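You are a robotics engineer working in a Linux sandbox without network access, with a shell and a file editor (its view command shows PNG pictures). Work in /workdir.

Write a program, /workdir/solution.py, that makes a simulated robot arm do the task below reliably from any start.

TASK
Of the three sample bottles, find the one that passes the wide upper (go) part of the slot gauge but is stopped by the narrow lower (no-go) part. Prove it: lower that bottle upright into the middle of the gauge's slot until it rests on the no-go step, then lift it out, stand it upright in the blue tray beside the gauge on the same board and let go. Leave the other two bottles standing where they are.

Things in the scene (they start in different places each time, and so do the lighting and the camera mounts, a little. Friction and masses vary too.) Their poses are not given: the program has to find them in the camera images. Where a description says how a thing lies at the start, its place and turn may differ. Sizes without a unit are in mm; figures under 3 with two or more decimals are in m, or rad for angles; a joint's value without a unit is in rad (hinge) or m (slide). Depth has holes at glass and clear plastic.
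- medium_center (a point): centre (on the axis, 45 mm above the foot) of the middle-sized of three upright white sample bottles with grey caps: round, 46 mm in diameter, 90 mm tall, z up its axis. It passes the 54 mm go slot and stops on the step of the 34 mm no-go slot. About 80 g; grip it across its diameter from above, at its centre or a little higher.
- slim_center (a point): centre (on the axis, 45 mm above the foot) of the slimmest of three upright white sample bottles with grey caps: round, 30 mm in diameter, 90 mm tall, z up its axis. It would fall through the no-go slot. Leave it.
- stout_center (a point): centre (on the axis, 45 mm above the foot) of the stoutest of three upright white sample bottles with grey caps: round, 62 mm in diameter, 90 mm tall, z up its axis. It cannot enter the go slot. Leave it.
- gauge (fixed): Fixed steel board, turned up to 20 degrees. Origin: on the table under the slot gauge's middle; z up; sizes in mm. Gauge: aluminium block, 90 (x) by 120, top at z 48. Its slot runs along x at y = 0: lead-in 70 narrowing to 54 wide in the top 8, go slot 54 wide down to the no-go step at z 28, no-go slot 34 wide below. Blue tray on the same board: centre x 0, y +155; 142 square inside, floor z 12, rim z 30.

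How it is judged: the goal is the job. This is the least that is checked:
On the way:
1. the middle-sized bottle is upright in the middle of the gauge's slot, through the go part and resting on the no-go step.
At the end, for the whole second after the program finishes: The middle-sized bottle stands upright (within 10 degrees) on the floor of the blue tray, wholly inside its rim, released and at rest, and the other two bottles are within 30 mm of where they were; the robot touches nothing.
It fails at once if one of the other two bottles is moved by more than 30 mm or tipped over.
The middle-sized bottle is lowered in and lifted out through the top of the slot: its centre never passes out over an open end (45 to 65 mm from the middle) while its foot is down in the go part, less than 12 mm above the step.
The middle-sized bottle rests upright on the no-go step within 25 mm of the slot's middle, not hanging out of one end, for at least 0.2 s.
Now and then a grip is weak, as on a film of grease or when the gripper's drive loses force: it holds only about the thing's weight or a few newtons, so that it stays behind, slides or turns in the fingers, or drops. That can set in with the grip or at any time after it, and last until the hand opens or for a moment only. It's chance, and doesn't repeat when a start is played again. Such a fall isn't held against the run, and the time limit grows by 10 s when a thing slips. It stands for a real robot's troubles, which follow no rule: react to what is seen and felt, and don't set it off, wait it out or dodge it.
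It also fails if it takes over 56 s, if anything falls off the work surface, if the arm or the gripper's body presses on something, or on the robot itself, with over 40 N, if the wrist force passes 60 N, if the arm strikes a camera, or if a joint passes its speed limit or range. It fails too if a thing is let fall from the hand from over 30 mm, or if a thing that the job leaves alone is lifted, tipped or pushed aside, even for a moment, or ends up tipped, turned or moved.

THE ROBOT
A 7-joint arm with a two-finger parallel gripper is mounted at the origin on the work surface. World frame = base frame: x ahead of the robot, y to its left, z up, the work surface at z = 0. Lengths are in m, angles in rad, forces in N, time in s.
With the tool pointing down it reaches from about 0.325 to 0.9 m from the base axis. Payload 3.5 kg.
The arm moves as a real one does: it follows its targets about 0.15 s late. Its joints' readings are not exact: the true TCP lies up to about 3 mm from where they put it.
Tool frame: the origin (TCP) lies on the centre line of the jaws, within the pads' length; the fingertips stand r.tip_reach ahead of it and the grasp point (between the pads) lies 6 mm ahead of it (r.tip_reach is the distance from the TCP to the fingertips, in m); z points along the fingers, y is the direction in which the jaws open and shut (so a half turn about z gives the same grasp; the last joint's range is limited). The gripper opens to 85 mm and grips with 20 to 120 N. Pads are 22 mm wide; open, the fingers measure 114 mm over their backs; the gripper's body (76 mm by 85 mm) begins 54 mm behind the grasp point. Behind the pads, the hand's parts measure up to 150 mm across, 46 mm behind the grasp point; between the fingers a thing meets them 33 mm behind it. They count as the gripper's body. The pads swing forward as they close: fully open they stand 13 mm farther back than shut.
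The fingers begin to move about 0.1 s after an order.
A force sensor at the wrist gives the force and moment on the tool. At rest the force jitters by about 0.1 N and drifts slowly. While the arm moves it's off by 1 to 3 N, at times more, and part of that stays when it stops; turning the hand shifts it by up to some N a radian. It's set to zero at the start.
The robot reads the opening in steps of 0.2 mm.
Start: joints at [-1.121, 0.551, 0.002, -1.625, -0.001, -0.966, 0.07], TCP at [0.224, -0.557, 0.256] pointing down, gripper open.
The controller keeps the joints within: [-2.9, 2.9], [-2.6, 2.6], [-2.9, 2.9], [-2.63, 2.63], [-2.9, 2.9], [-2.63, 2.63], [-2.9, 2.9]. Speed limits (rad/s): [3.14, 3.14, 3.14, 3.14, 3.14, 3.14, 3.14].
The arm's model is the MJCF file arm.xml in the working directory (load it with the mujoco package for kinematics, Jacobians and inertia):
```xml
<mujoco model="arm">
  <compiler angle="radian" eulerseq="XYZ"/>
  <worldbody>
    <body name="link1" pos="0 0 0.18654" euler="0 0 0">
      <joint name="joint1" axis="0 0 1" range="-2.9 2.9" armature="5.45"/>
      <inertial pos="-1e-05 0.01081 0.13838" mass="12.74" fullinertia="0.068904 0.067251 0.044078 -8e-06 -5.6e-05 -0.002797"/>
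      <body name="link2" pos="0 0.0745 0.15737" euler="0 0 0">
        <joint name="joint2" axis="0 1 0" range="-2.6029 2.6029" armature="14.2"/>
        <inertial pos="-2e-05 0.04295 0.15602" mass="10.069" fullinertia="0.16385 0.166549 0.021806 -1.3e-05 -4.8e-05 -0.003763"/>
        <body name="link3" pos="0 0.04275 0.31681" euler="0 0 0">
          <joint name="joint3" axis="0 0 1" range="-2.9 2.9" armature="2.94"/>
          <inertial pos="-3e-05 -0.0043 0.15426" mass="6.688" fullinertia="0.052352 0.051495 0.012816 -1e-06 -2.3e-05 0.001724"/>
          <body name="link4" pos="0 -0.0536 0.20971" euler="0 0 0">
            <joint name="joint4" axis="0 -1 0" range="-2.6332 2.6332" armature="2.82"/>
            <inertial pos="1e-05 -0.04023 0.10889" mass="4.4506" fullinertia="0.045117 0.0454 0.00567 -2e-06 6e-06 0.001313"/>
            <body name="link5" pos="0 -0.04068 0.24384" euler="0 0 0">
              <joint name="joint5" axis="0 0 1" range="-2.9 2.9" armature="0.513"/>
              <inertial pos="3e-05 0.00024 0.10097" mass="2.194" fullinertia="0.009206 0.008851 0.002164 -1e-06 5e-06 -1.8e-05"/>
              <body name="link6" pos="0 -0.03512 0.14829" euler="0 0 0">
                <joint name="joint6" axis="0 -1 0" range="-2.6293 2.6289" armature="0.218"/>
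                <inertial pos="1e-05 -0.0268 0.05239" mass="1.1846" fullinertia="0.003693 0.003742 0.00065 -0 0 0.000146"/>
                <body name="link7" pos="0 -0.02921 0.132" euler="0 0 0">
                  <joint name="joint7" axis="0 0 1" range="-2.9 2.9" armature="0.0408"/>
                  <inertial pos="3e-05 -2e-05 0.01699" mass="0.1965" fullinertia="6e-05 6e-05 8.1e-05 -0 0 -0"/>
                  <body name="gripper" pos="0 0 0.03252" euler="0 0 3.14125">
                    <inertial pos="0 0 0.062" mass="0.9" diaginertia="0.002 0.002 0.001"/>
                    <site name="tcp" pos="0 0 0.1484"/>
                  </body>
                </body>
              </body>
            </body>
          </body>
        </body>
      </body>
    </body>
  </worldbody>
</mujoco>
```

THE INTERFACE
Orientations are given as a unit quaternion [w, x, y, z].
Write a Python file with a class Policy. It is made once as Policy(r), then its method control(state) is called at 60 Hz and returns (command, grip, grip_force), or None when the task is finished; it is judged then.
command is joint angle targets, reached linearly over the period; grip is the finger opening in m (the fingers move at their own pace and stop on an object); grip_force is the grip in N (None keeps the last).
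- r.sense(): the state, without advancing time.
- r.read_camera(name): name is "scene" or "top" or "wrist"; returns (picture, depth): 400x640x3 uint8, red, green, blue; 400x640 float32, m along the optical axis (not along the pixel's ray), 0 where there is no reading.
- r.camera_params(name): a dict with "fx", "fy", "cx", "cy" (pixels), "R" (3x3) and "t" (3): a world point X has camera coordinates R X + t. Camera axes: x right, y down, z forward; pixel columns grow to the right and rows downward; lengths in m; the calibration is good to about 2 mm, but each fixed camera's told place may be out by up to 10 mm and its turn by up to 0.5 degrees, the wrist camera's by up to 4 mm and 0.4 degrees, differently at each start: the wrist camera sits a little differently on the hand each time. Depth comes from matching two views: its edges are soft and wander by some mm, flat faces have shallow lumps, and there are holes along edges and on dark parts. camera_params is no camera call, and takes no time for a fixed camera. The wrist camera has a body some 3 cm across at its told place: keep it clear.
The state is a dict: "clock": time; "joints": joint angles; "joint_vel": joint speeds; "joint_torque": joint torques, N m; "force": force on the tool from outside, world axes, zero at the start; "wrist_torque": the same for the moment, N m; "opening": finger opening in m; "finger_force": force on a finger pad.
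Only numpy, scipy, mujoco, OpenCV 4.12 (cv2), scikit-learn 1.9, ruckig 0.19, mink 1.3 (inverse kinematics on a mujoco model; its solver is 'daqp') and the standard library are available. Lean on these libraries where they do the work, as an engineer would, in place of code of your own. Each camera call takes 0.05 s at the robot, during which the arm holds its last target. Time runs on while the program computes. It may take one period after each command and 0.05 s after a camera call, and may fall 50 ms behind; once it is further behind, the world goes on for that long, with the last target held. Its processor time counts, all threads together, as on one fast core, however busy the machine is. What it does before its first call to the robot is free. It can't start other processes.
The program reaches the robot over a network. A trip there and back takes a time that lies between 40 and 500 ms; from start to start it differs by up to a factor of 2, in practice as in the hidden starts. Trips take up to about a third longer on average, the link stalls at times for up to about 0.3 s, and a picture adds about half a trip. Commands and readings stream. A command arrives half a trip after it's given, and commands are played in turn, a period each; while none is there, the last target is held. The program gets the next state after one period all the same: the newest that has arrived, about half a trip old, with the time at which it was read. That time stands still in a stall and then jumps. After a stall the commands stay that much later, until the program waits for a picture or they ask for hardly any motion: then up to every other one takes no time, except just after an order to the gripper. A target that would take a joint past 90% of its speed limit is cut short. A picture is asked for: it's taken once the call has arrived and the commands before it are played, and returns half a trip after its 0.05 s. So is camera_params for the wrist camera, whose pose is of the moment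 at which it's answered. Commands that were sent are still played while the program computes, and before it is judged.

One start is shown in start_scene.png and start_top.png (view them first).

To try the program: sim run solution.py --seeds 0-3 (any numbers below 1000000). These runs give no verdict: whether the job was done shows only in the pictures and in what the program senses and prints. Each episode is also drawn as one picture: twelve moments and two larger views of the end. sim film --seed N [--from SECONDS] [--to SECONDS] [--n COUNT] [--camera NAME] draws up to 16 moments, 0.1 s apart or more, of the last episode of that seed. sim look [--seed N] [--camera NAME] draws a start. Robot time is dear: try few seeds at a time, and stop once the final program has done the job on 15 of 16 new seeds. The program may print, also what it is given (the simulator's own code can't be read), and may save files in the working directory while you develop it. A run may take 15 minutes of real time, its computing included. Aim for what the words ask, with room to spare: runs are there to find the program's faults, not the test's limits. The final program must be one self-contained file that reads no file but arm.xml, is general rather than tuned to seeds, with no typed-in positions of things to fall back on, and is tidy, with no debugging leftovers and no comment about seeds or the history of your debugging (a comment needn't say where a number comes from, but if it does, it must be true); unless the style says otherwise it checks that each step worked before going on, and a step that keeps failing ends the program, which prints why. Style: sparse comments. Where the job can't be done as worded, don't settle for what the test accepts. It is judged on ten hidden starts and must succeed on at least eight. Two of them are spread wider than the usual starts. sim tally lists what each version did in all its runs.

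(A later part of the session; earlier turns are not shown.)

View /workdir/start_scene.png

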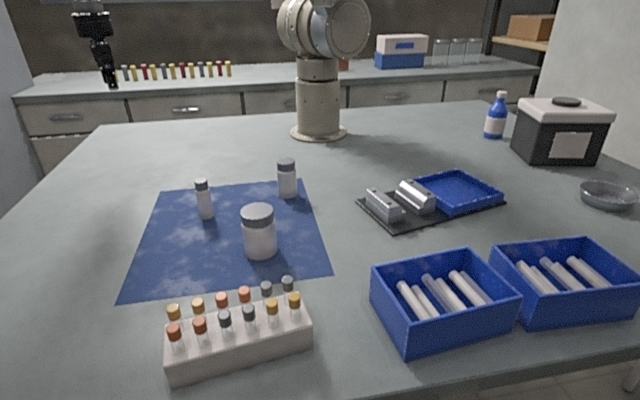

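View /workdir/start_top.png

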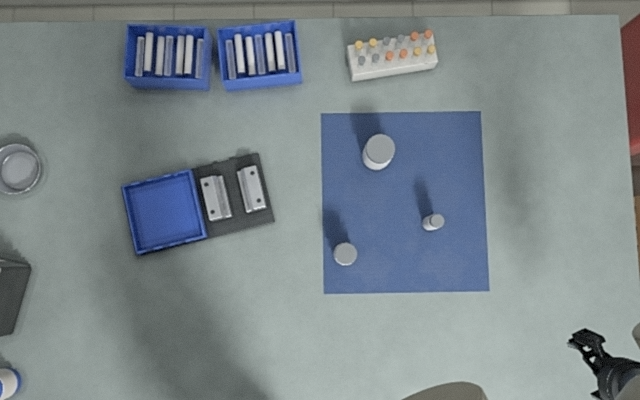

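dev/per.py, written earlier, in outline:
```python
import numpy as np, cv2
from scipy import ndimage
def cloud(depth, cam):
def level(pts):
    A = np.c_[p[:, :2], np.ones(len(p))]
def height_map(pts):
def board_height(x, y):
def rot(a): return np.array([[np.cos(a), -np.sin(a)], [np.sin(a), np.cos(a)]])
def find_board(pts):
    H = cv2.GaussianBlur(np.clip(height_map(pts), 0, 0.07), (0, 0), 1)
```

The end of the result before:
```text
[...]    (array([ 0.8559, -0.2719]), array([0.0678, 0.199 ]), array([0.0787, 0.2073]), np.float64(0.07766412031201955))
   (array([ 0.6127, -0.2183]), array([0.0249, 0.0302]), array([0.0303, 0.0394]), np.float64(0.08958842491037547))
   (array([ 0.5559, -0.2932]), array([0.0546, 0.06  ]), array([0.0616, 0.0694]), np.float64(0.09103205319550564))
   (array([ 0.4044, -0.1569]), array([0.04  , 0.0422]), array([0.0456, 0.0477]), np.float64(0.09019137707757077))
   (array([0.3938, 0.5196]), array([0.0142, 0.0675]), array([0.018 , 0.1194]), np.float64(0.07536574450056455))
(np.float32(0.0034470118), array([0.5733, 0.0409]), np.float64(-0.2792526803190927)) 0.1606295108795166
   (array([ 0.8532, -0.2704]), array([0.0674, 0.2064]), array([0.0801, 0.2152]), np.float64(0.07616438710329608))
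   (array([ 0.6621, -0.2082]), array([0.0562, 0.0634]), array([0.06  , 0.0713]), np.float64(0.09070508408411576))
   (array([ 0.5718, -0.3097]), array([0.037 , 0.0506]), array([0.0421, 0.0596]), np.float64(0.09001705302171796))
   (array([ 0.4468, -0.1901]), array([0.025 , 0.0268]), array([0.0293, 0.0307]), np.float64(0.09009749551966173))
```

```bash
cd /workdir; cat > dev/probe.py <<'E'
import numpy as np, pickle, time, mujoco, mink
from scipy.spatial.transform import Rotation as Rot
from ruckig import Ruckig, InputParameter, Trajectory
E
sed '/^if __name__/,$d' dev/per.py >> dev/probe.py
cat >> dev/probe.py <<'E'
DT=1/60
def down(yaw): return np.array([[np.cos(yaw),np.sin(yaw),0],[np.sin(yaw),-np.cos(yaw),0],[0,0,-1.]])
class Policy:
    def __init__(s,r):
        s.r=r; s.m=mujoco.MjModel.from_xml_path('arm.xml'); s.d=mujoco.MjData(s.m)
        s.cfg=mink.Configuration(s.m); s.task=mink.FrameTask('tcp','site',1.,.3); s.post=mink.PostureTask(s.m,[0,0,.02,0,.0,0,0])
        s.st=r.sense(); s.q=s.st['joints'].copy(); s.cfg.update(s.q); s.post.set_target(np.zeros(7))
        s.p,s.R=s.fk(s.q); s.grip=.085; s.f=40; s.log=[]; s.pics={}; s.gen=s.job()
    def fk(s,q):
        s.d.qpos[:]=q; mujoco.mj_kinematics(s.m,s.d); return s.d.site_xpos[0].copy(), s.d.site_xmat[0].reshape(3,3).copy()
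    def aim(s,p,R):
        s.p,s.R=p,R
        s.task.set_target(mink.SE3.from_rotation_and_translation(mink.SO3.from_matrix(R),p))
        for _ in range(2): s.cfg.integrate_inplace(mink.solve_ik(s.cfg,[s.task,s.post],1.,'daqp',1e-6),1.)
        s.q=s.cfg.q
    def move(s,p,R,v=.35,a=1.):
        p0,R0=s.p,s.R; p=np.array(p); w=Rot.from_matrix(R@R0.T).as_rotvec(); L=max(np.linalg.norm(p-p0),.25*np.linalg.norm(w),1e-4)
        i=InputParameter(1); i.current_position=[0];i.target_position=[L];i.max_velocity=[v];i.max_acceleration=[a];i.max_jerk=[6]
        T=Trajectory(1); Ruckig(1).calculate(i,T)
        for t in np.arange(DT,T.duration+DT,DT):
            u=T.at_time(min(t,T.duration))[0][0]/L
            s.aim(p0+u*(p-p0),Rot.from_rotvec(u*w).as_matrix()@R0); yield
    def wait(s,t):
        for _ in range(int(t*60)): yield
    def shot(s,n):
        s.pics[n]=s.r.read_camera('wrist')+(s.r.camera_params('wrist'),s.r.sense())
        print(n,s.st['clock'],((s.fk(s.st['joints'])[0]-s.p)*1e3).round(1),s.st['force'].round(1),s.st['opening'],s.st['finger_force'])
    def job(s):
        im,d=s.r.read_camera('top'); P=level(cloud(d,s.r.camera_params('top')))
        _,g,a=find_board(P); b=min(find_bottles(P),key=lambda b:abs(b[2][0]-.046)+abs(b[2][1]-.05))[0]
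        s.pics['info']=(g,a,b); s.shot('start')
        R=down(a)
        yield from s.move([*g,.16],R,.5); yield from s.wait(.6); s.shot('gauge16')
        yield from s.move([*g,.115],R); yield from s.wait(.6); s.shot('gauge11')
        yield from s.move([*g,.16],R)
        yield from s.move([*b,.16],R); yield from s.wait(.6); s.shot('bottle16')
        yield from s.move([*b,.135],R); yield from s.wait(.6); s.shot('bottle13')
        im,d,c,st=s.pics['bottle13']; P=cloud(d,c); k=(np.linalg.norm(P[...,:2]-b,axis=-1)<.05)&(np.abs(P[...,2]-.09)<.008); b=(np.percentile(P[k][:,:2],3,axis=0)+np.percentile(P[k][:,:2],97,axis=0))/2
        e=s.fk(s.st['joints'])[0]-s.p; print(b,s.pics['info'])
        yield from s.move(np.array([*b,.072])-e,R,.1); yield from s.wait(.6); s.shot('pre')
        s.grip=0; yield from s.wait(1.2); s.shot('grip')
        yield from s.move(np.array([*b,.13])-e,R,.1); yield from s.wait(.6); s.shot('lift')
        yield from s.move(np.array([*b,.076])-e,R,.1)
        for i in range(150):
            s.aim(s.p-[0,0,.004*DT],R); yield
            if s.st['force'][2]>8: break
        yield from s.wait(.6); s.shot('press')
        s.grip=.085; yield from s.wait(1.); yield from s.move(np.array([*b,.16])-e,R,.1)
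        pickle.dump((s.pics,s.log),open('/workdir/dev/p_%d.pkl'%int(g[0]*1e4),'wb'))
    def control(s,st):
        s.st=st; s.log.append((st,s.q.copy(),s.p.copy(),s.grip))
        try: next(s.gen)
        except StopIteration: return None
        return s.q,s.grip,s.f
E
sim run dev/probe.py --seeds 0-1; ls dev pics
```

```text
seed 0: ran (20.32 s, 0.17 s of it while the program computed)
  peaks (forces smoothed over 0.04 s; joint_speed as a share of its limit): {'wrist_N': 23.61, 'joint_speed': 0.33}
  printed:
    start 0.0 [0. 0. 0.] [0. 0. 0.] 0.085426 0.0
    gauge16 3.15 [-0.2 -0.6  0.2] [-0.3 -0.1 -0.4] 0.084942 0.0
    gauge11 4.625 [0.1 0.  0.2] [-0.5 -0.1 -0.2] 0.084942 0.0
    bottle16 7.275 [0.3 0.3 0.2] [-0.3  0.2 -0.3] 0.084942 0.0
    bottle13 8.6167 [0.1 0.  0.1] [-0.6 -0.2  0.1] 0.084942 0.0
    [ 0.41629091 -0.16405602] (array([0.57134849, 0.00652305]), np.float64(-0.3490658503988659), array([ 0.42543243, -0.16091363]))
    pre 10.3583 [ 0.1 -0.1  0.1] [-0.4 -0.2  0.1] 0.084942 0.0
    grip 11.8083 [ 0.3 -0.1  0.2] [-0.1  0.8  5.2] 0.045254 41.13861858844757
    lift 13.5083 [-0.2 -0.1 -0.1] [-0.4  0.  -0.9] 0.045254 40.88022172451019
    press 16.4 [0.2 0.1 1.2] [-2.6  4.3 23.1] 0.045254 42.49082386493683
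seed 1: ran (20.62 s, 0.17 s of it while the program computed)
  peaks (forces smoothed over 0.04 s; joint_speed as a share of its limit): {'wrist_N': 16.9, 'joint_speed': 0.35}
  printed:
    start 0.0 [0. 0. 0.] [0. 0. 0.] 0.085426 0.0
    gauge16 3.2667 [-0.1 -0.6  0.2] [ 0.3  0.8 -0.1] 0.084942 0.0
    gauge11 4.7083 [0.1 0.  0.2] [ 0.2  0.5 -0.1] 0.084942 0.0
    bottle16 7.725 [0.3 0.8 0. ] [ 0.4  0.8 -0.1] 0.084942 0.0
    bottle13 9.075 [ 0.  -0.1  0. ] [0.1 0.7 0.1] 0.084942 0.0
    [ 0.51917834 -0.27308458] (array([0.5606728 , 0.10390537]), np.float64(0.2792526803190927), array([ 0.51381299, -0.26222176]))
    pre 10.8083 [ 0.1 -0.1  0.1] [0.2 0.8 0.1] 0.084942 0.0
    grip 12.225 [ 0.3 -0.3  0.3] [0.5 0.5 1.6] 0.045254 40.6727796792984
    lift 13.8917 [-0.2 -0.  -0.1] [ 0.5  0.7 -0.9] 0.045254 40.7744836807251
    press 16.85 [ 0.2 -0.1  1.6] [-1.9  3.3 16.7] 0.045254 41.94502830505371
seed 0 drawn, picture: /workdir/pics/film_8_0.png
seed 1 drawn, picture: /workdir/pics/film_8_1.png
2 run
dev:
a.png
b.png
g_1799223928664.pkl
g_1799223928675.pkl
g_1799223928691.pkl
g_1799223928757.pkl
g_1799223932201.pkl
g_1799223932204.pkl
grab.py
p_5606.pkl
p_5713.pkl
per.py
probe.py
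v.py
w.png

pics:
film_8_0.png
film_8_1.png
```

```bash
cd /workdir; cat > dev/v2.py <<'E'
import pickle,sys,numpy as np,cv2
sys.path.insert(0,'dev')
from per import *
pics,log=pickle.load(open(sys.argv[1],'rb'))
rows=[]
for n in ['gauge16','gauge11','bottle13','pre','lift']:
    im,d,c,st=pics[n];P=cloud(d,c);z=np.nan_to_num(P[...,2])
    h=cv2.applyColorMap(np.clip((z+.01)/(.07 if n[0]=='g' else .18)*255,0,255).astype('u1'),cv2.COLORMAP_TURBO);h[d==0]=0
    print(n,np.median(z[(np.abs(z)<.02)&(d>0)]),d[d>0].min())
    rows.append(np.hstack([im[...,::-1],h]))
cv2.imwrite('dev/a.png',np.vstack(rows))
import mujoco
m=mujoco.MjModel.from_xml_path('arm.xml');dd=mujoco.MjData(m)
for st,q,p,g in log[::6]:
    dd.qpos[:]=st['joints'];mujoco.mj_kinematics(m,dd)
    if st['clock']>9.5: print('%.2f'%st['clock'],(p[2]*1e3).round(1),((dd.site_xpos[0]-p)*1e3).round(1),st['force'].round(1),st['wrist_torque'].round(3),round(st['opening'],4),round(st['finger_force'],1))
E
python3 dev/v2.py dev/p_5713.pkl
```

View /workdir/dev/a.png

View /workdir/pics/film_8_0.png

```text
gauge16 0.0021892330309062867 0.06296602
gauge11 0.002135120170822763 0.06398087
bottle13 0.002162419140873456 0.06393603
pre 0.0020080875387445663 0.0638089
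lift 0.0021593279042153913 0.063708544
9.62 75.0 [ 3.1  1.4 21.3] [ 0.8 -0.1  0.2] [ 0.005 -0.002  0.005] 0.0849 0.0
9.71 72.0 [ 2.6  1.1 18. ] [-0.7 -0.1  0.1] [0.01  0.02  0.003] 0.0849 0.0
9.81 71.9 [ 2.1  0.6 10.1] [-0.4 -0.2 -0.1] [ 0.008 -0.     0.008] 0.0849 0.0
9.90 71.9 [0.2 0.5 2.9] [-1.1  0.4 -0.8] [0.012 0.02  0.003] 0.0849 0.0
10.02 71.9 [-0.4  0.2 -0.2] [-0.8  0.1 -0.3] [0.006 0.017 0.004] 0.0849 0.0
10.11 71.9 [ 0.2 -0.   0. ] [-0.4  0.   0.2] [0.015 0.007 0.004] 0.0849 0.0
10.21 71.9 [ 0.1 -0.1  0. ] [-0.5  0.1 -0.1] [0.011 0.016 0.005] 0.0849 0.0
10.32 71.9 [ 0.1 -0.1  0.1] [-0.5 -0.2 -0. ] [0.02  0.017 0.001] 0.0849 0.0
10.67 71.9 [ 0.  -0.1  0.1] [-0.3  0.1  0.1] [0.011 0.016 0.011] 0.0849 0.0
10.77 71.9 [ 0.1 -0.   0.1] [-0.5  0.1  0.2] [ 0.017  0.011 -0.001] 0.0849 0.0
10.87 71.9 [ 0.  -0.   0.1] [-0.4  0.   0.1] [0.022 0.01  0.007] 0.0762 0.0
10.97 71.9 [ 0.  -0.   0.1] [-0.5  0.1  0.2] [0.013 0.004 0.   ] 0.0622 0.0
11.06 71.9 [ 0.1 -0.   0.1] [-0.3 -0.2  0. ] [0.02  0.016 0.002] 0.0486 0.0
11.16 71.9 [ 0.3 -0.1  0.2] [-0.9  0.9  5.2] [ 0.114  0.11  -0.003] 0.0453 41.5
11.27 71.9 [ 0.3 -0.1  0.2] [-0.3  0.8  4.5] [ 0.12   0.037 -0.002] 0.0453 41.2
11.36 71.9 [ 0.3 -0.1  0.2] [-0.4  0.8  4.4] [ 0.111  0.02  -0.006] 0.0453 41.2
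11.46 71.9 [ 0.3 -0.1  0.2] [-0.1  0.7  4.3] [0.111 0.002 0.   ] 0.0453 41.2
11.57 71.9 [ 0.3 -0.1  0.2] [-0.2  0.8  4.4] [ 0.112 -0.012  0.007] 0.0453 41.2
11.66 71.9 [ 0.3 -0.1  0.2] [-0.1  0.6  4.6] [ 0.105 -0.028  0.008] 0.0453 41.2
11.76 71.9 [ 0.3 -0.1  0.2] [-0.1  0.8  4.5] [ 0.095 -0.036  0.004] 0.0453 41.1
12.11 72.1 [ 0.3 -0.1  0.1] [-0.   0.9  6.2] [ 0.134 -0.029  0.004] 0.0453 41.1
12.21 75.3 [ 0.3 -0.1 -3.2] [-0.3  1.   6.3] [ 0.139 -0.033  0.004] 0.0453 41.1
12.30 84.0 [  0.3  -0.1 -11.9] [-0.2  1.   6. ] [ 0.132 -0.026  0.   ] 0.0453 41.1
12.40 94.0 [ -1.2   0.4 -21.1] [-1.2  0.3 -2.3] [0.023 0.033 0.007] 0.0453 40.9
12.51 104.0 [ -2.    0.6 -23.4] [-0.9  1.2 -1.8] [0.031 0.026 0.004] 0.0453 40.9
12.61 114.0 [ -0.5   0.1 -22.6] [-0.7  0.9 -0.8] [ 0.01  -0.005  0.006] 0.0453 40.9
12.71 123.7 [  0.   -0.  -21.7] [-0.6 -0.7 -0.7] [0.011 0.007 0.007] 0.0453 40.9
12.80 129.3 [ -0.   -0.  -18.1] [-0.8  0.3 -0.9] [0.022 0.008 0.005] 0.0453 40.9
12.91 129.9 [ 0.1 -0.1 -8.4] [-0.5 -0.2 -1.1] [ 0.007  0.019 -0.005] 0.0453 40.9
13.00 129.9 [ 0.6 -0.3 -1.9] [-0.2 -0.6 -0.3] [0.012 0.007 0.01 ] 0.0453 40.9
13.11 129.9 [ 0.2 -0.2  0. ] [-0.2  0.3 -0.9] [0.012 0.011 0.007] 0.0453 40.9
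13.21 129.9 [-0.3 -0.  -0.1] [-0.4 -0.1 -0.9] [0.011 0.018 0.001] 0.0453 40.9
13.29 129.9 [-0.2  0.  -0.1] [-0.4  0.1 -1. ] [ 0.012  0.002 -0.002] 0.0453 40.9
13.40 129.9 [-0.2 -0.  -0.1] [-0.4  0.  -0.9] [0.016 0.016 0.   ] 0.0453 40.9
13.51 129.9 [-0.2 -0.1 -0.1] [-0.4  0.  -0.9] [0.006 0.014 0.003] 0.0453 40.9
13.84 128.9 [-0.2 -0.   0.9] [-0.4 -0.  -1. ] [0.013 0.007 0.011] 0.0453 40.9
13.95 122.7 [-0.2 -0.1  7.2] [-0.6  0.1 -0.9] [ 0.015  0.014 -0.003] 0.0453 40.9
14.05 112.9 [ 0.2 -0.2 16.5] [-1.1  0.4 -0.4] [0.028 0.048 0.004] 0.0453 40.9
14.15 102.9 [ 1.5 -0.5 21.6] [-0.3  0.9 -0.2] [ 0.013 -0.012  0.002] 0.0453 40.9
14.25 92.9 [ 0.4 -0.2 21.7] [-0.3 -0.2 -0.9] [0.022 0.015 0.004] 0.0453 40.9
14.34 83.1 [-0.2 -0.1 21.8] [-0.5  0.1 -0.6] [0.013 0.02  0.004] 0.0453 40.9
14.45 76.9 [-0.1 -0.  17. ] [-0.5  0.2 -1.2] [ 0.01   0.01  -0.003] 0.0453 40.9
14.53 75.9 [-0.2 -0.   9.9] [ 0.1  0.4 -0.6] [0.008 0.01  0.003] 0.0453 40.9
14.64 75.5 [-0.7  0.3  2.3] [-0.5 -0.2 -1.6] [0.018 0.017 0.004] 0.0453 40.9
14.75 75.1 [-0.3  0.2  0.7] [-0.6 -0.1 -1. ] [ 0.012  0.006 -0.003] 0.0453 40.9
14.83 74.7 [0.3 0.  1.2] [-0.6  0.  -0.8] [0.016 0.005 0.003] 0.0453 40.9
14.94 74.3 [ 0.4 -0.1  1.5] [-0.6 -0.3 -0.7] [ 0.     0.015 -0.   ] 0.0453 40.9
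15.05 73.9 [ 0.5 -0.   1.4] [-0.4 -0.1 -0.6] [0.012 0.017 0.011] 0.0453 40.9
15.15 73.5 [0.3 0.  1.2] [-0.8  0.2 -0.9] [ 0.016  0.01  -0.001] 0.0453 40.9
15.25 73.1 [0.1 0.  1. ] [-0.4  0.1 -0.6] [0.015 0.01  0.01 ] 0.0453 40.9
15.35 72.7 [0.1 0.1 1. ] [-0.4 -0.2 -0.7] [0.013 0.006 0.003] 0.0453 40.9
15.45 72.3 [0.1 0.1 0.9] [-0.2  0.1 -0.7] [0.006 0.016 0.007] 0.0453 40.9
15.55 71.9 [0.1 0.1 0.9] [-0.5 -0.4 -0.9] [0.004 0.012 0.003] 0.0453 40.9
15.65 71.5 [0.1 0.1 0.9] [-0.1 -0.3 -0.8] [0.016 0.014 0.006] 0.0453 40.9
15.74 71.1 [0.1 0.  1. ] [-0.4  0.6  2.8] [ 0.104  0.113 -0.005] 0.0453 40.9
15.85 70.8 [0.1 0.1 1.3] [-1.2  2.2 10.6] [ 0.343  0.219 -0.004] 0.0453 41.4
15.94 70.8 [0.2 0.1 1.3] [-1.8  3.4 16.7] [ 0.546  0.347 -0.003] 0.0453 41.9
16.05 70.8 [0.2 0.  1.3] [-2.5  4.2 22.4] [0.731 0.453 0.004] 0.0453 42.4
16.15 70.8 [0.2 0.  1.3] [-2.5  4.3 22.9] [ 0.744  0.461 -0.006] 0.0453 42.5
16.25 70.8 [0.2 0.1 1.3] [-2.4  4.4 23.1] [ 0.751  0.473 -0.003] 0.0453 42.5
16.35 70.8 [0.2 0.  1.3] [-2.4  4.5 23.2] [ 0.755  0.475 -0.004] 0.0453 42.5
16.73 70.8 [0.1 0.  1.3] [-2.5  4.5 23.3] [ 0.745  0.481 -0.008] 0.0453 42.5
16.84 70.8 [0.1 0.1 1.2] [-2.3  4.4 23.1] [ 0.754  0.48  -0.003] 0.0453 42.5
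16.94 70.8 [0.4 0.  0.6] [-1.1  0.1  0.1] [0.037 0.063 0.006] 0.0499 0.0
17.03 70.8 [ 0.1 -0.   0.1] [-0.7 -0.2  0.4] [0.01  0.029 0.005] 0.0632 0.0
17.14 70.8 [-0.   0.  -0.1] [-0.5  0.2  0.2] [ 0.011  0.038 -0.   ] 0.0782 0.0
17.23 70.8 [ 0.2  0.1 -0.1] [-0.3 -0.1  0.2] [ 0.02   0.004 -0.   ] 0.0849 0.0
17.34 70.8 [ 0.1  0.  -0.1] [-0.3 -0.1 -0. ] [0.009 0.009 0.002] 0.0849 0.0
17.43 70.8 [ 0.1  0.  -0.1] [-0.4 -0.2 -0.2] [ 0.012  0.008 -0.002] 0.0849 0.0
17.53 70.8 [ 0.1  0.1 -0.1] [-0.3  0.1 -0.4] [0.011 0.011 0.009] 0.0849 0.0
17.64 70.8 [ 0.1  0.  -0.1] [-0.4 -0.1 -0.1] [0.01  0.029 0.003] 0.0849 0.0
17.74 70.8 [ 0.1  0.1 -0.1] [-0.6 -0.1 -0. ] [0.012 0.022 0.   ] 0.0849 0.0
17.83 72.4 [ 0.1  0.1 -1.7] [-0.6  0.  -0.2] [0.011 0.012 0.007] 0.0849 0.0
17.93 79.6 [ 0.1  0.  -8.9] [-0.4  0.   0.1] [0.006 0.017 0.004] 0.0849 0.0
18.03 89.6 [ -0.7   0.3 -18.5] [-0.5 -0.  -0.5] [ 0.013 -0.004  0.006] 0.0849 0.0
18.14 99.6 [ -1.9   0.6 -22.9] [-1.7 -0.1 -0.6] [0.022 0.028 0.005] 0.0849 0.0
18.24 109.6 [ -0.6   0.2 -22.7] [-1.2 -0.9 -0.9] [0.003 0.02  0.002] 0.0849 0.0
18.34 119.6 [  0.1  -0.  -22. ] [-0.5 -0.   0.6] [0.011 0.009 0.003] 0.0849 0.0
18.38 129.6 [  0.1  -0.  -28.6] [0.1 0.4 0.8] [ 0.014  0.012 -0.002] 0.0849 0.0
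18.54 139.6 [  0.3  -0.2 -22.3] [-1.2  0.1  1. ] [0.013 0.032 0.003] 0.0849 0.0
18.63 149.6 [  0.5  -0.2 -27.4] [-0.2  0.4 -0.8] [ 0.016 -0.002  0.003] 0.0849 0.0
18.74 157.6 [ -1.    0.1 -28.5] [-0.6 -0.2  0.4] [0.018 0.029 0.004] 0.0849 0.0
18.84 159.9 [ -0.4  -0.1 -20.6] [-1.   0.8 -0.5] [0.001 0.007 0.004] 0.0849 0.0
```

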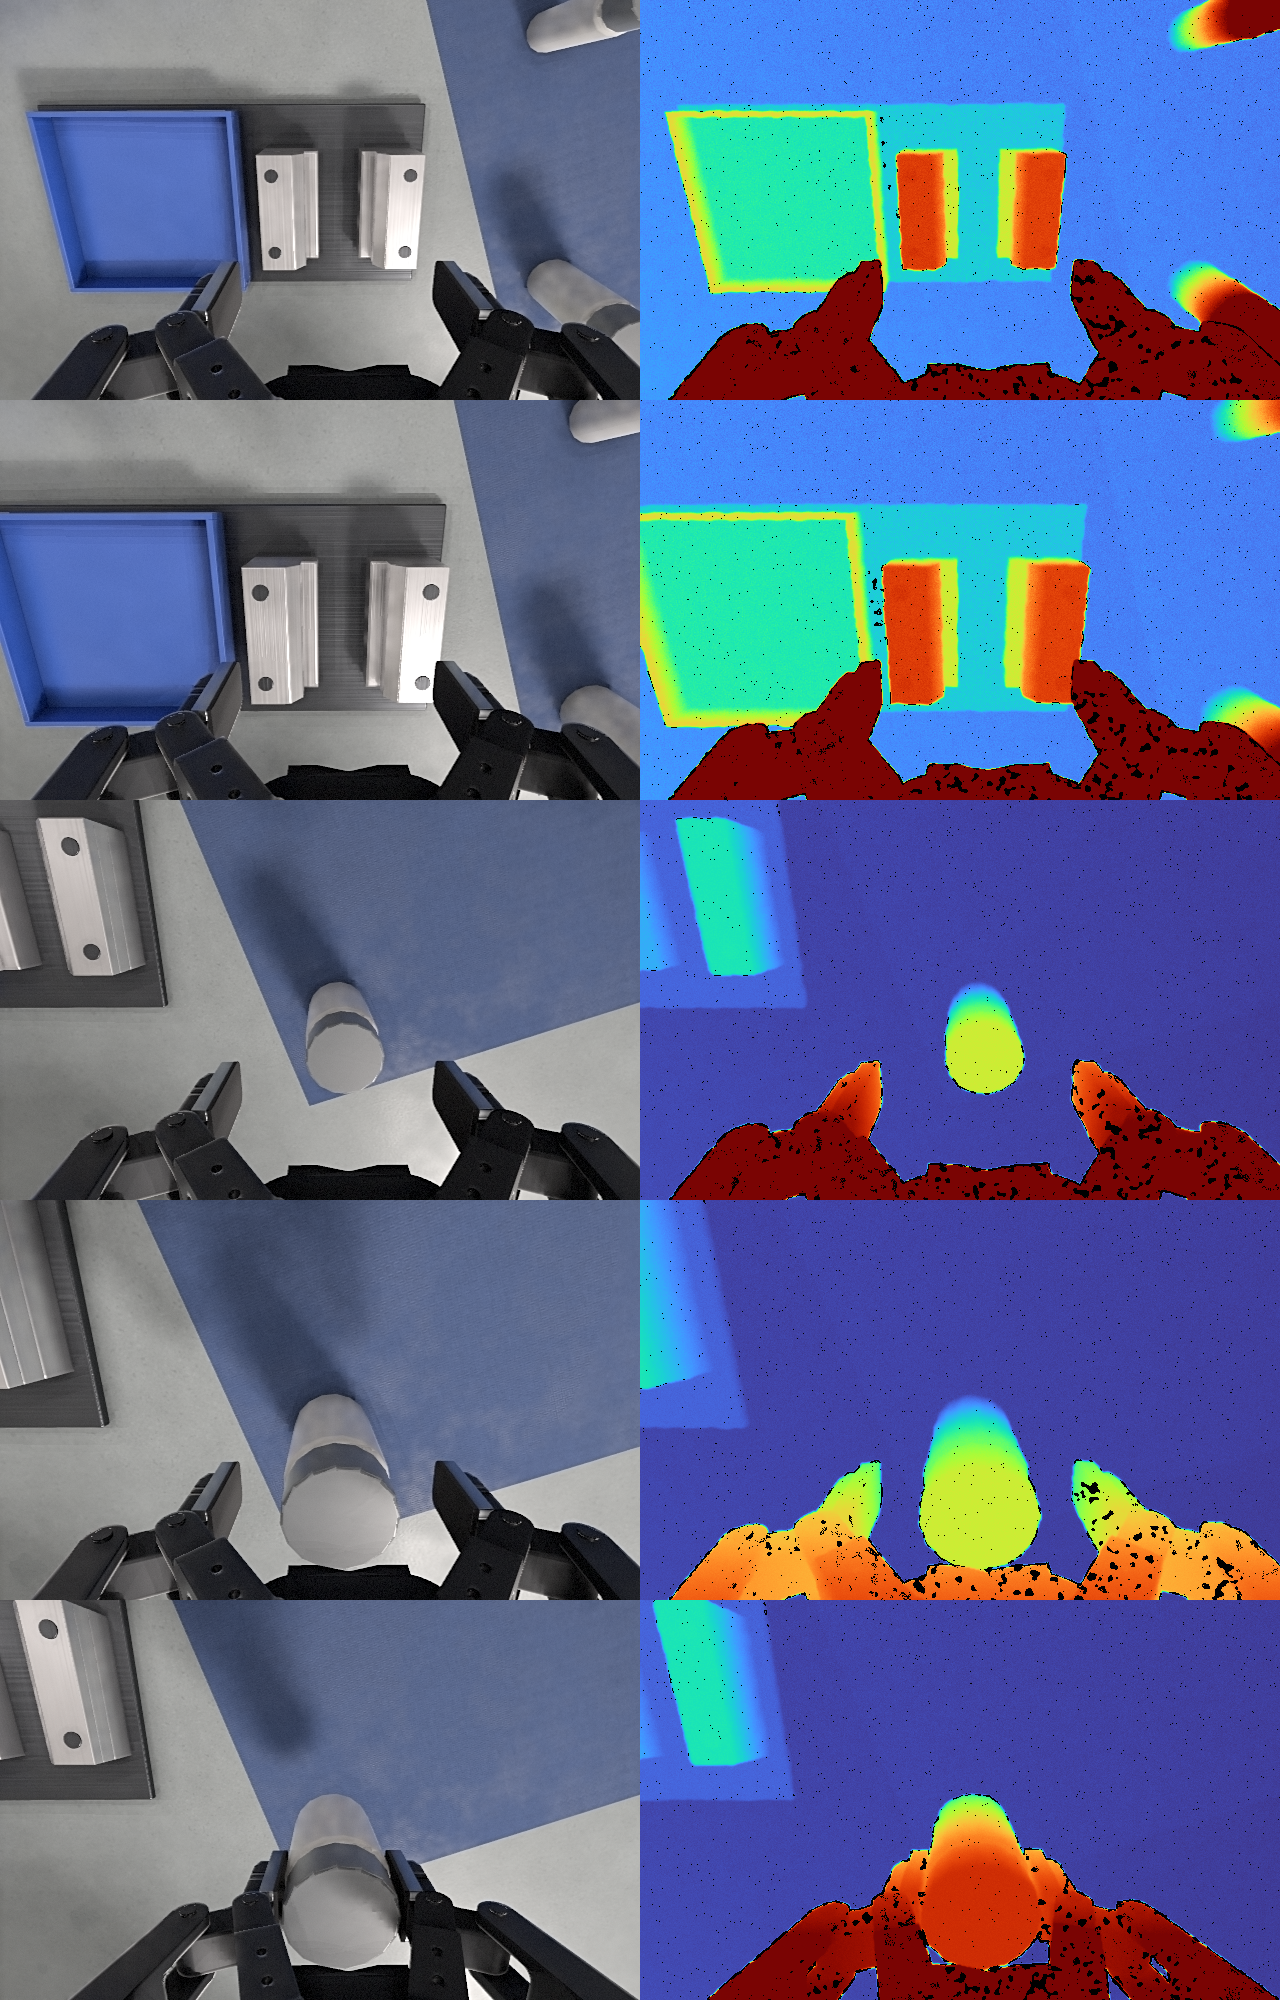

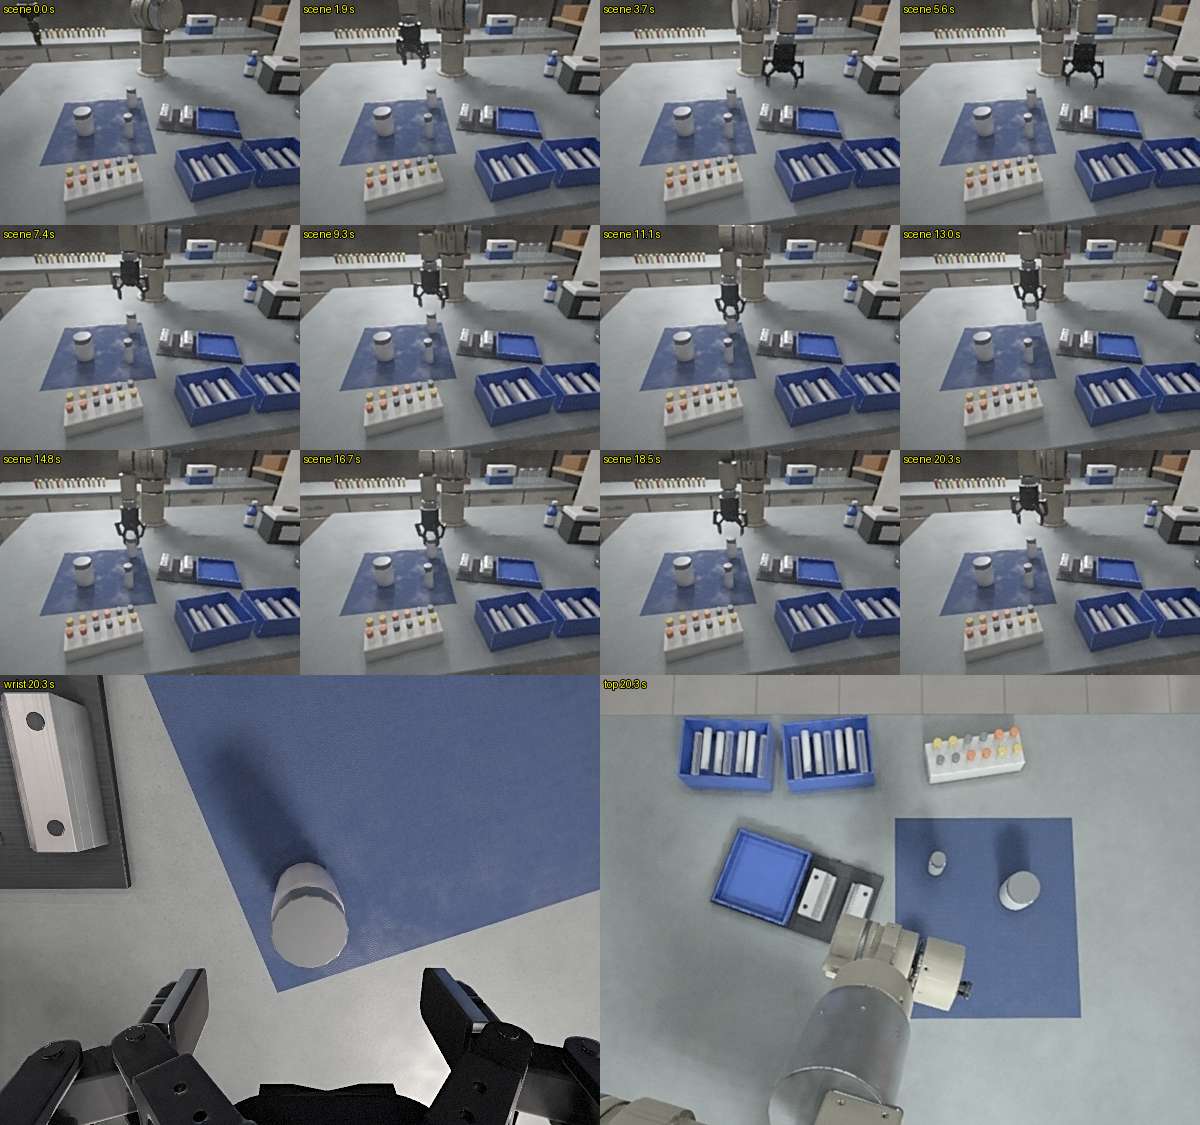

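```bash
cd /workdir; cat > dev/v3.py <<'E'
import pickle,sys,numpy as np,cv2,mujoco
sys.path.insert(0,'dev')
from per import *
from scipy.optimize import least_squares
np.set_printoptions(precision=4,suppress=True)
m=mujoco.MjModel.from_xml_path('arm.xml');dd=mujoco.MjData(m)
def fk(q):
    dd.qpos[:]=q;mujoco.mj_kinematics(m,dd);return dd.site_xpos[0].copy(),dd.site_xmat[0].reshape(3,3).copy()
def plot(a,b,ra,rb,sc):
    W,H=int((ra[1]-ra[0])*sc),int((rb[1]-rb[0])*sc);im=np.full((H,W,3),255,'u1')
    for g in np.arange(-.3,.3,.01):
        cv2.line(im,(int((g-ra[0])*sc),0),(int((g-ra[0])*sc),H),(0,0,255) if abs(g)<1e-6 else (200,200,200));cv2.line(im,(0,H-int((g-rb[0])*sc)),(W,H-int((g-rb[0])*sc)),(0,0,255) if abs(g)<1e-6 else (200,200,200))
    u=((a-ra[0])*sc).astype(int);v=H-((b-rb[0])*sc).astype(int);k=(u>=0)&(u<W)&(v>=0)&(v<H);im[v[k],u[k]]=0;return cv2.copyMakeBorder(im,0,max(0,500-H),0,10,cv2.BORDER_CONSTANT)[:500]
rows=[]
for f in ['dev/p_5713.pkl','dev/p_5606.pkl']:
    pics,log=pickle.load(open(f,'rb'));g,a,b=pics['info'];r=[]
    im,d,c,st=pics['gauge16'];P=cloud(d,c);P=P[d>0];L=(P[:,:2]-g)@rot(a);k=np.abs(L[:,0])<.03
    r.append(plot(L[k,1],P[k,2],(-.1,.25),(-.01,.06),3000))
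    im,d,c,st=pics['lift'];p,R=fk(st['joints']);P=(cloud(d,c)[d>0]-p)@R;k=np.abs(P[:,1])<.006
    r.append(plot(P[k,0],-P[k,2],(-.05,.05),(-.08,.045),4000))
    im,d,c,st=pics['gauge16'];p,R=fk(st['joints']);P=(cloud(d,c)[d>0]-p)@R;k=P[:,2]<.04
    r.append(plot(P[k,1],-P[k,2],(-.08,.08),(-.04,.08),4000))
    rows.append(np.hstack(r))
    for n in pics:
        if n in('info',):continue
        im,d,c,st=pics[n];p,R=fk(st['joints']);P=(cloud(d,c)[d>0]-p)@R
        k=(np.abs(P[:,2]+0.002)<.012)&(np.abs(P[:,1])<.056)&(np.abs(P[:,1])>.034)&(np.abs(P[:,0])<.02)
        l,rr=P[k&(P[:,1]>0)],P[k&(P[:,1]<0)]
        if st['opening']>.08: print(n,len(l),len(rr),np.array([np.percentile(l[:,1],[10,25,50]),np.percentile(rr[:,1],[90,75,50])]).mean(0),np.percentile(P[k,0],[50,90]), R.T@(-c['R'].T@c['t']-p))
        if n in('lift','press','grip','pre'):
            k=(np.hypot(P[:,0],P[:,1])<.035)&(np.abs(P[:,1])<.018)&(P[:,2]>-.01)&(P[:,2]<.05)
            Q=P[k];s=least_squares(lambda x:np.hypot(Q[:,0]-x[0]-x[2]*Q[:,2],Q[:,1]-x[1]-x[3]*Q[:,2])-.023,[0,0,0,0],loss='soft_l1',f_scale=.0005);print('   cyl',s.x,np.median(np.abs(s.fun)))
cv2.imwrite('dev/a.png',np.vstack(rows))
E
python3 dev/v3.py
```

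View /workdir/dev/a.png

```text
start 1479 1247 [0.0008 0.0008 0.0008] [0.0049 0.0093] [ 0.0732 -0.0052 -0.1186]
gauge16 1327 1311 [0.0007 0.0008 0.0008] [0.0049 0.0093] [ 0.0732 -0.0052 -0.1186]
gauge11 1374 1303 [0.0008 0.0008 0.0008] [0.0051 0.0093] [ 0.0732 -0.0052 -0.1186]
bottle16 1378 1263 [0.0008 0.0008 0.0008] [0.005  0.0093] [ 0.0733 -0.0052 -0.1186]
bottle13 1461 1260 [0.0008 0.0008 0.0008] [0.0049 0.0093] [ 0.0732 -0.0051 -0.1186]
pre 1379 1320 [0.0008 0.0008 0.0008] [0.005  0.0094] [ 0.0733 -0.0052 -0.1186]
   cyl [-0.0028  0.0003  0.0267 -0.0035] 0.00034012201730834746
   cyl [-0.0028  0.0007  0.0276 -0.0084] 0.00032602567979338193
   cyl [-0.0028  0.0007  0.0257 -0.0093] 0.00034631023851276234
   cyl [-0.0028  0.0007  0.0251 -0.0078] 0.00036400088750551327
start 1550 1294 [-0.0031 -0.0031 -0.0031] [0.0051 0.0098] [ 0.0733 -0.0051 -0.1186]
gauge16 1589 1250 [-0.0031 -0.0031 -0.0031] [0.0052 0.0097] [ 0.0733 -0.0051 -0.1186]
gauge11 1616 1317 [-0.0032 -0.0032 -0.0031] [0.0048 0.0098] [ 0.0733 -0.0052 -0.1186]
bottle16 1573 1347 [-0.0031 -0.0031 -0.0031] [0.0051 0.0098] [ 0.0733 -0.0052 -0.1186]
bottle13 1588 1310 [-0.0031 -0.0031 -0.0031] [0.0051 0.0098] [ 0.0733 -0.0052 -0.1186]
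pre 1608 1303 [-0.0031 -0.0031 -0.0031] [0.0048 0.0097] [ 0.0732 -0.0051 -0.1185]
   cyl [-0.0028  0.0007  0.0265 -0.0116] 0.00031782800194715514
   cyl [-0.0029 -0.0035  0.0267  0.0191] 0.00031690097832335826
   cyl [-0.0028 -0.0034  0.0246  0.0096] 0.00030908928433508
   cyl [-0.0028 -0.0034  0.0263  0.0088] 0.00031989430147792014
```

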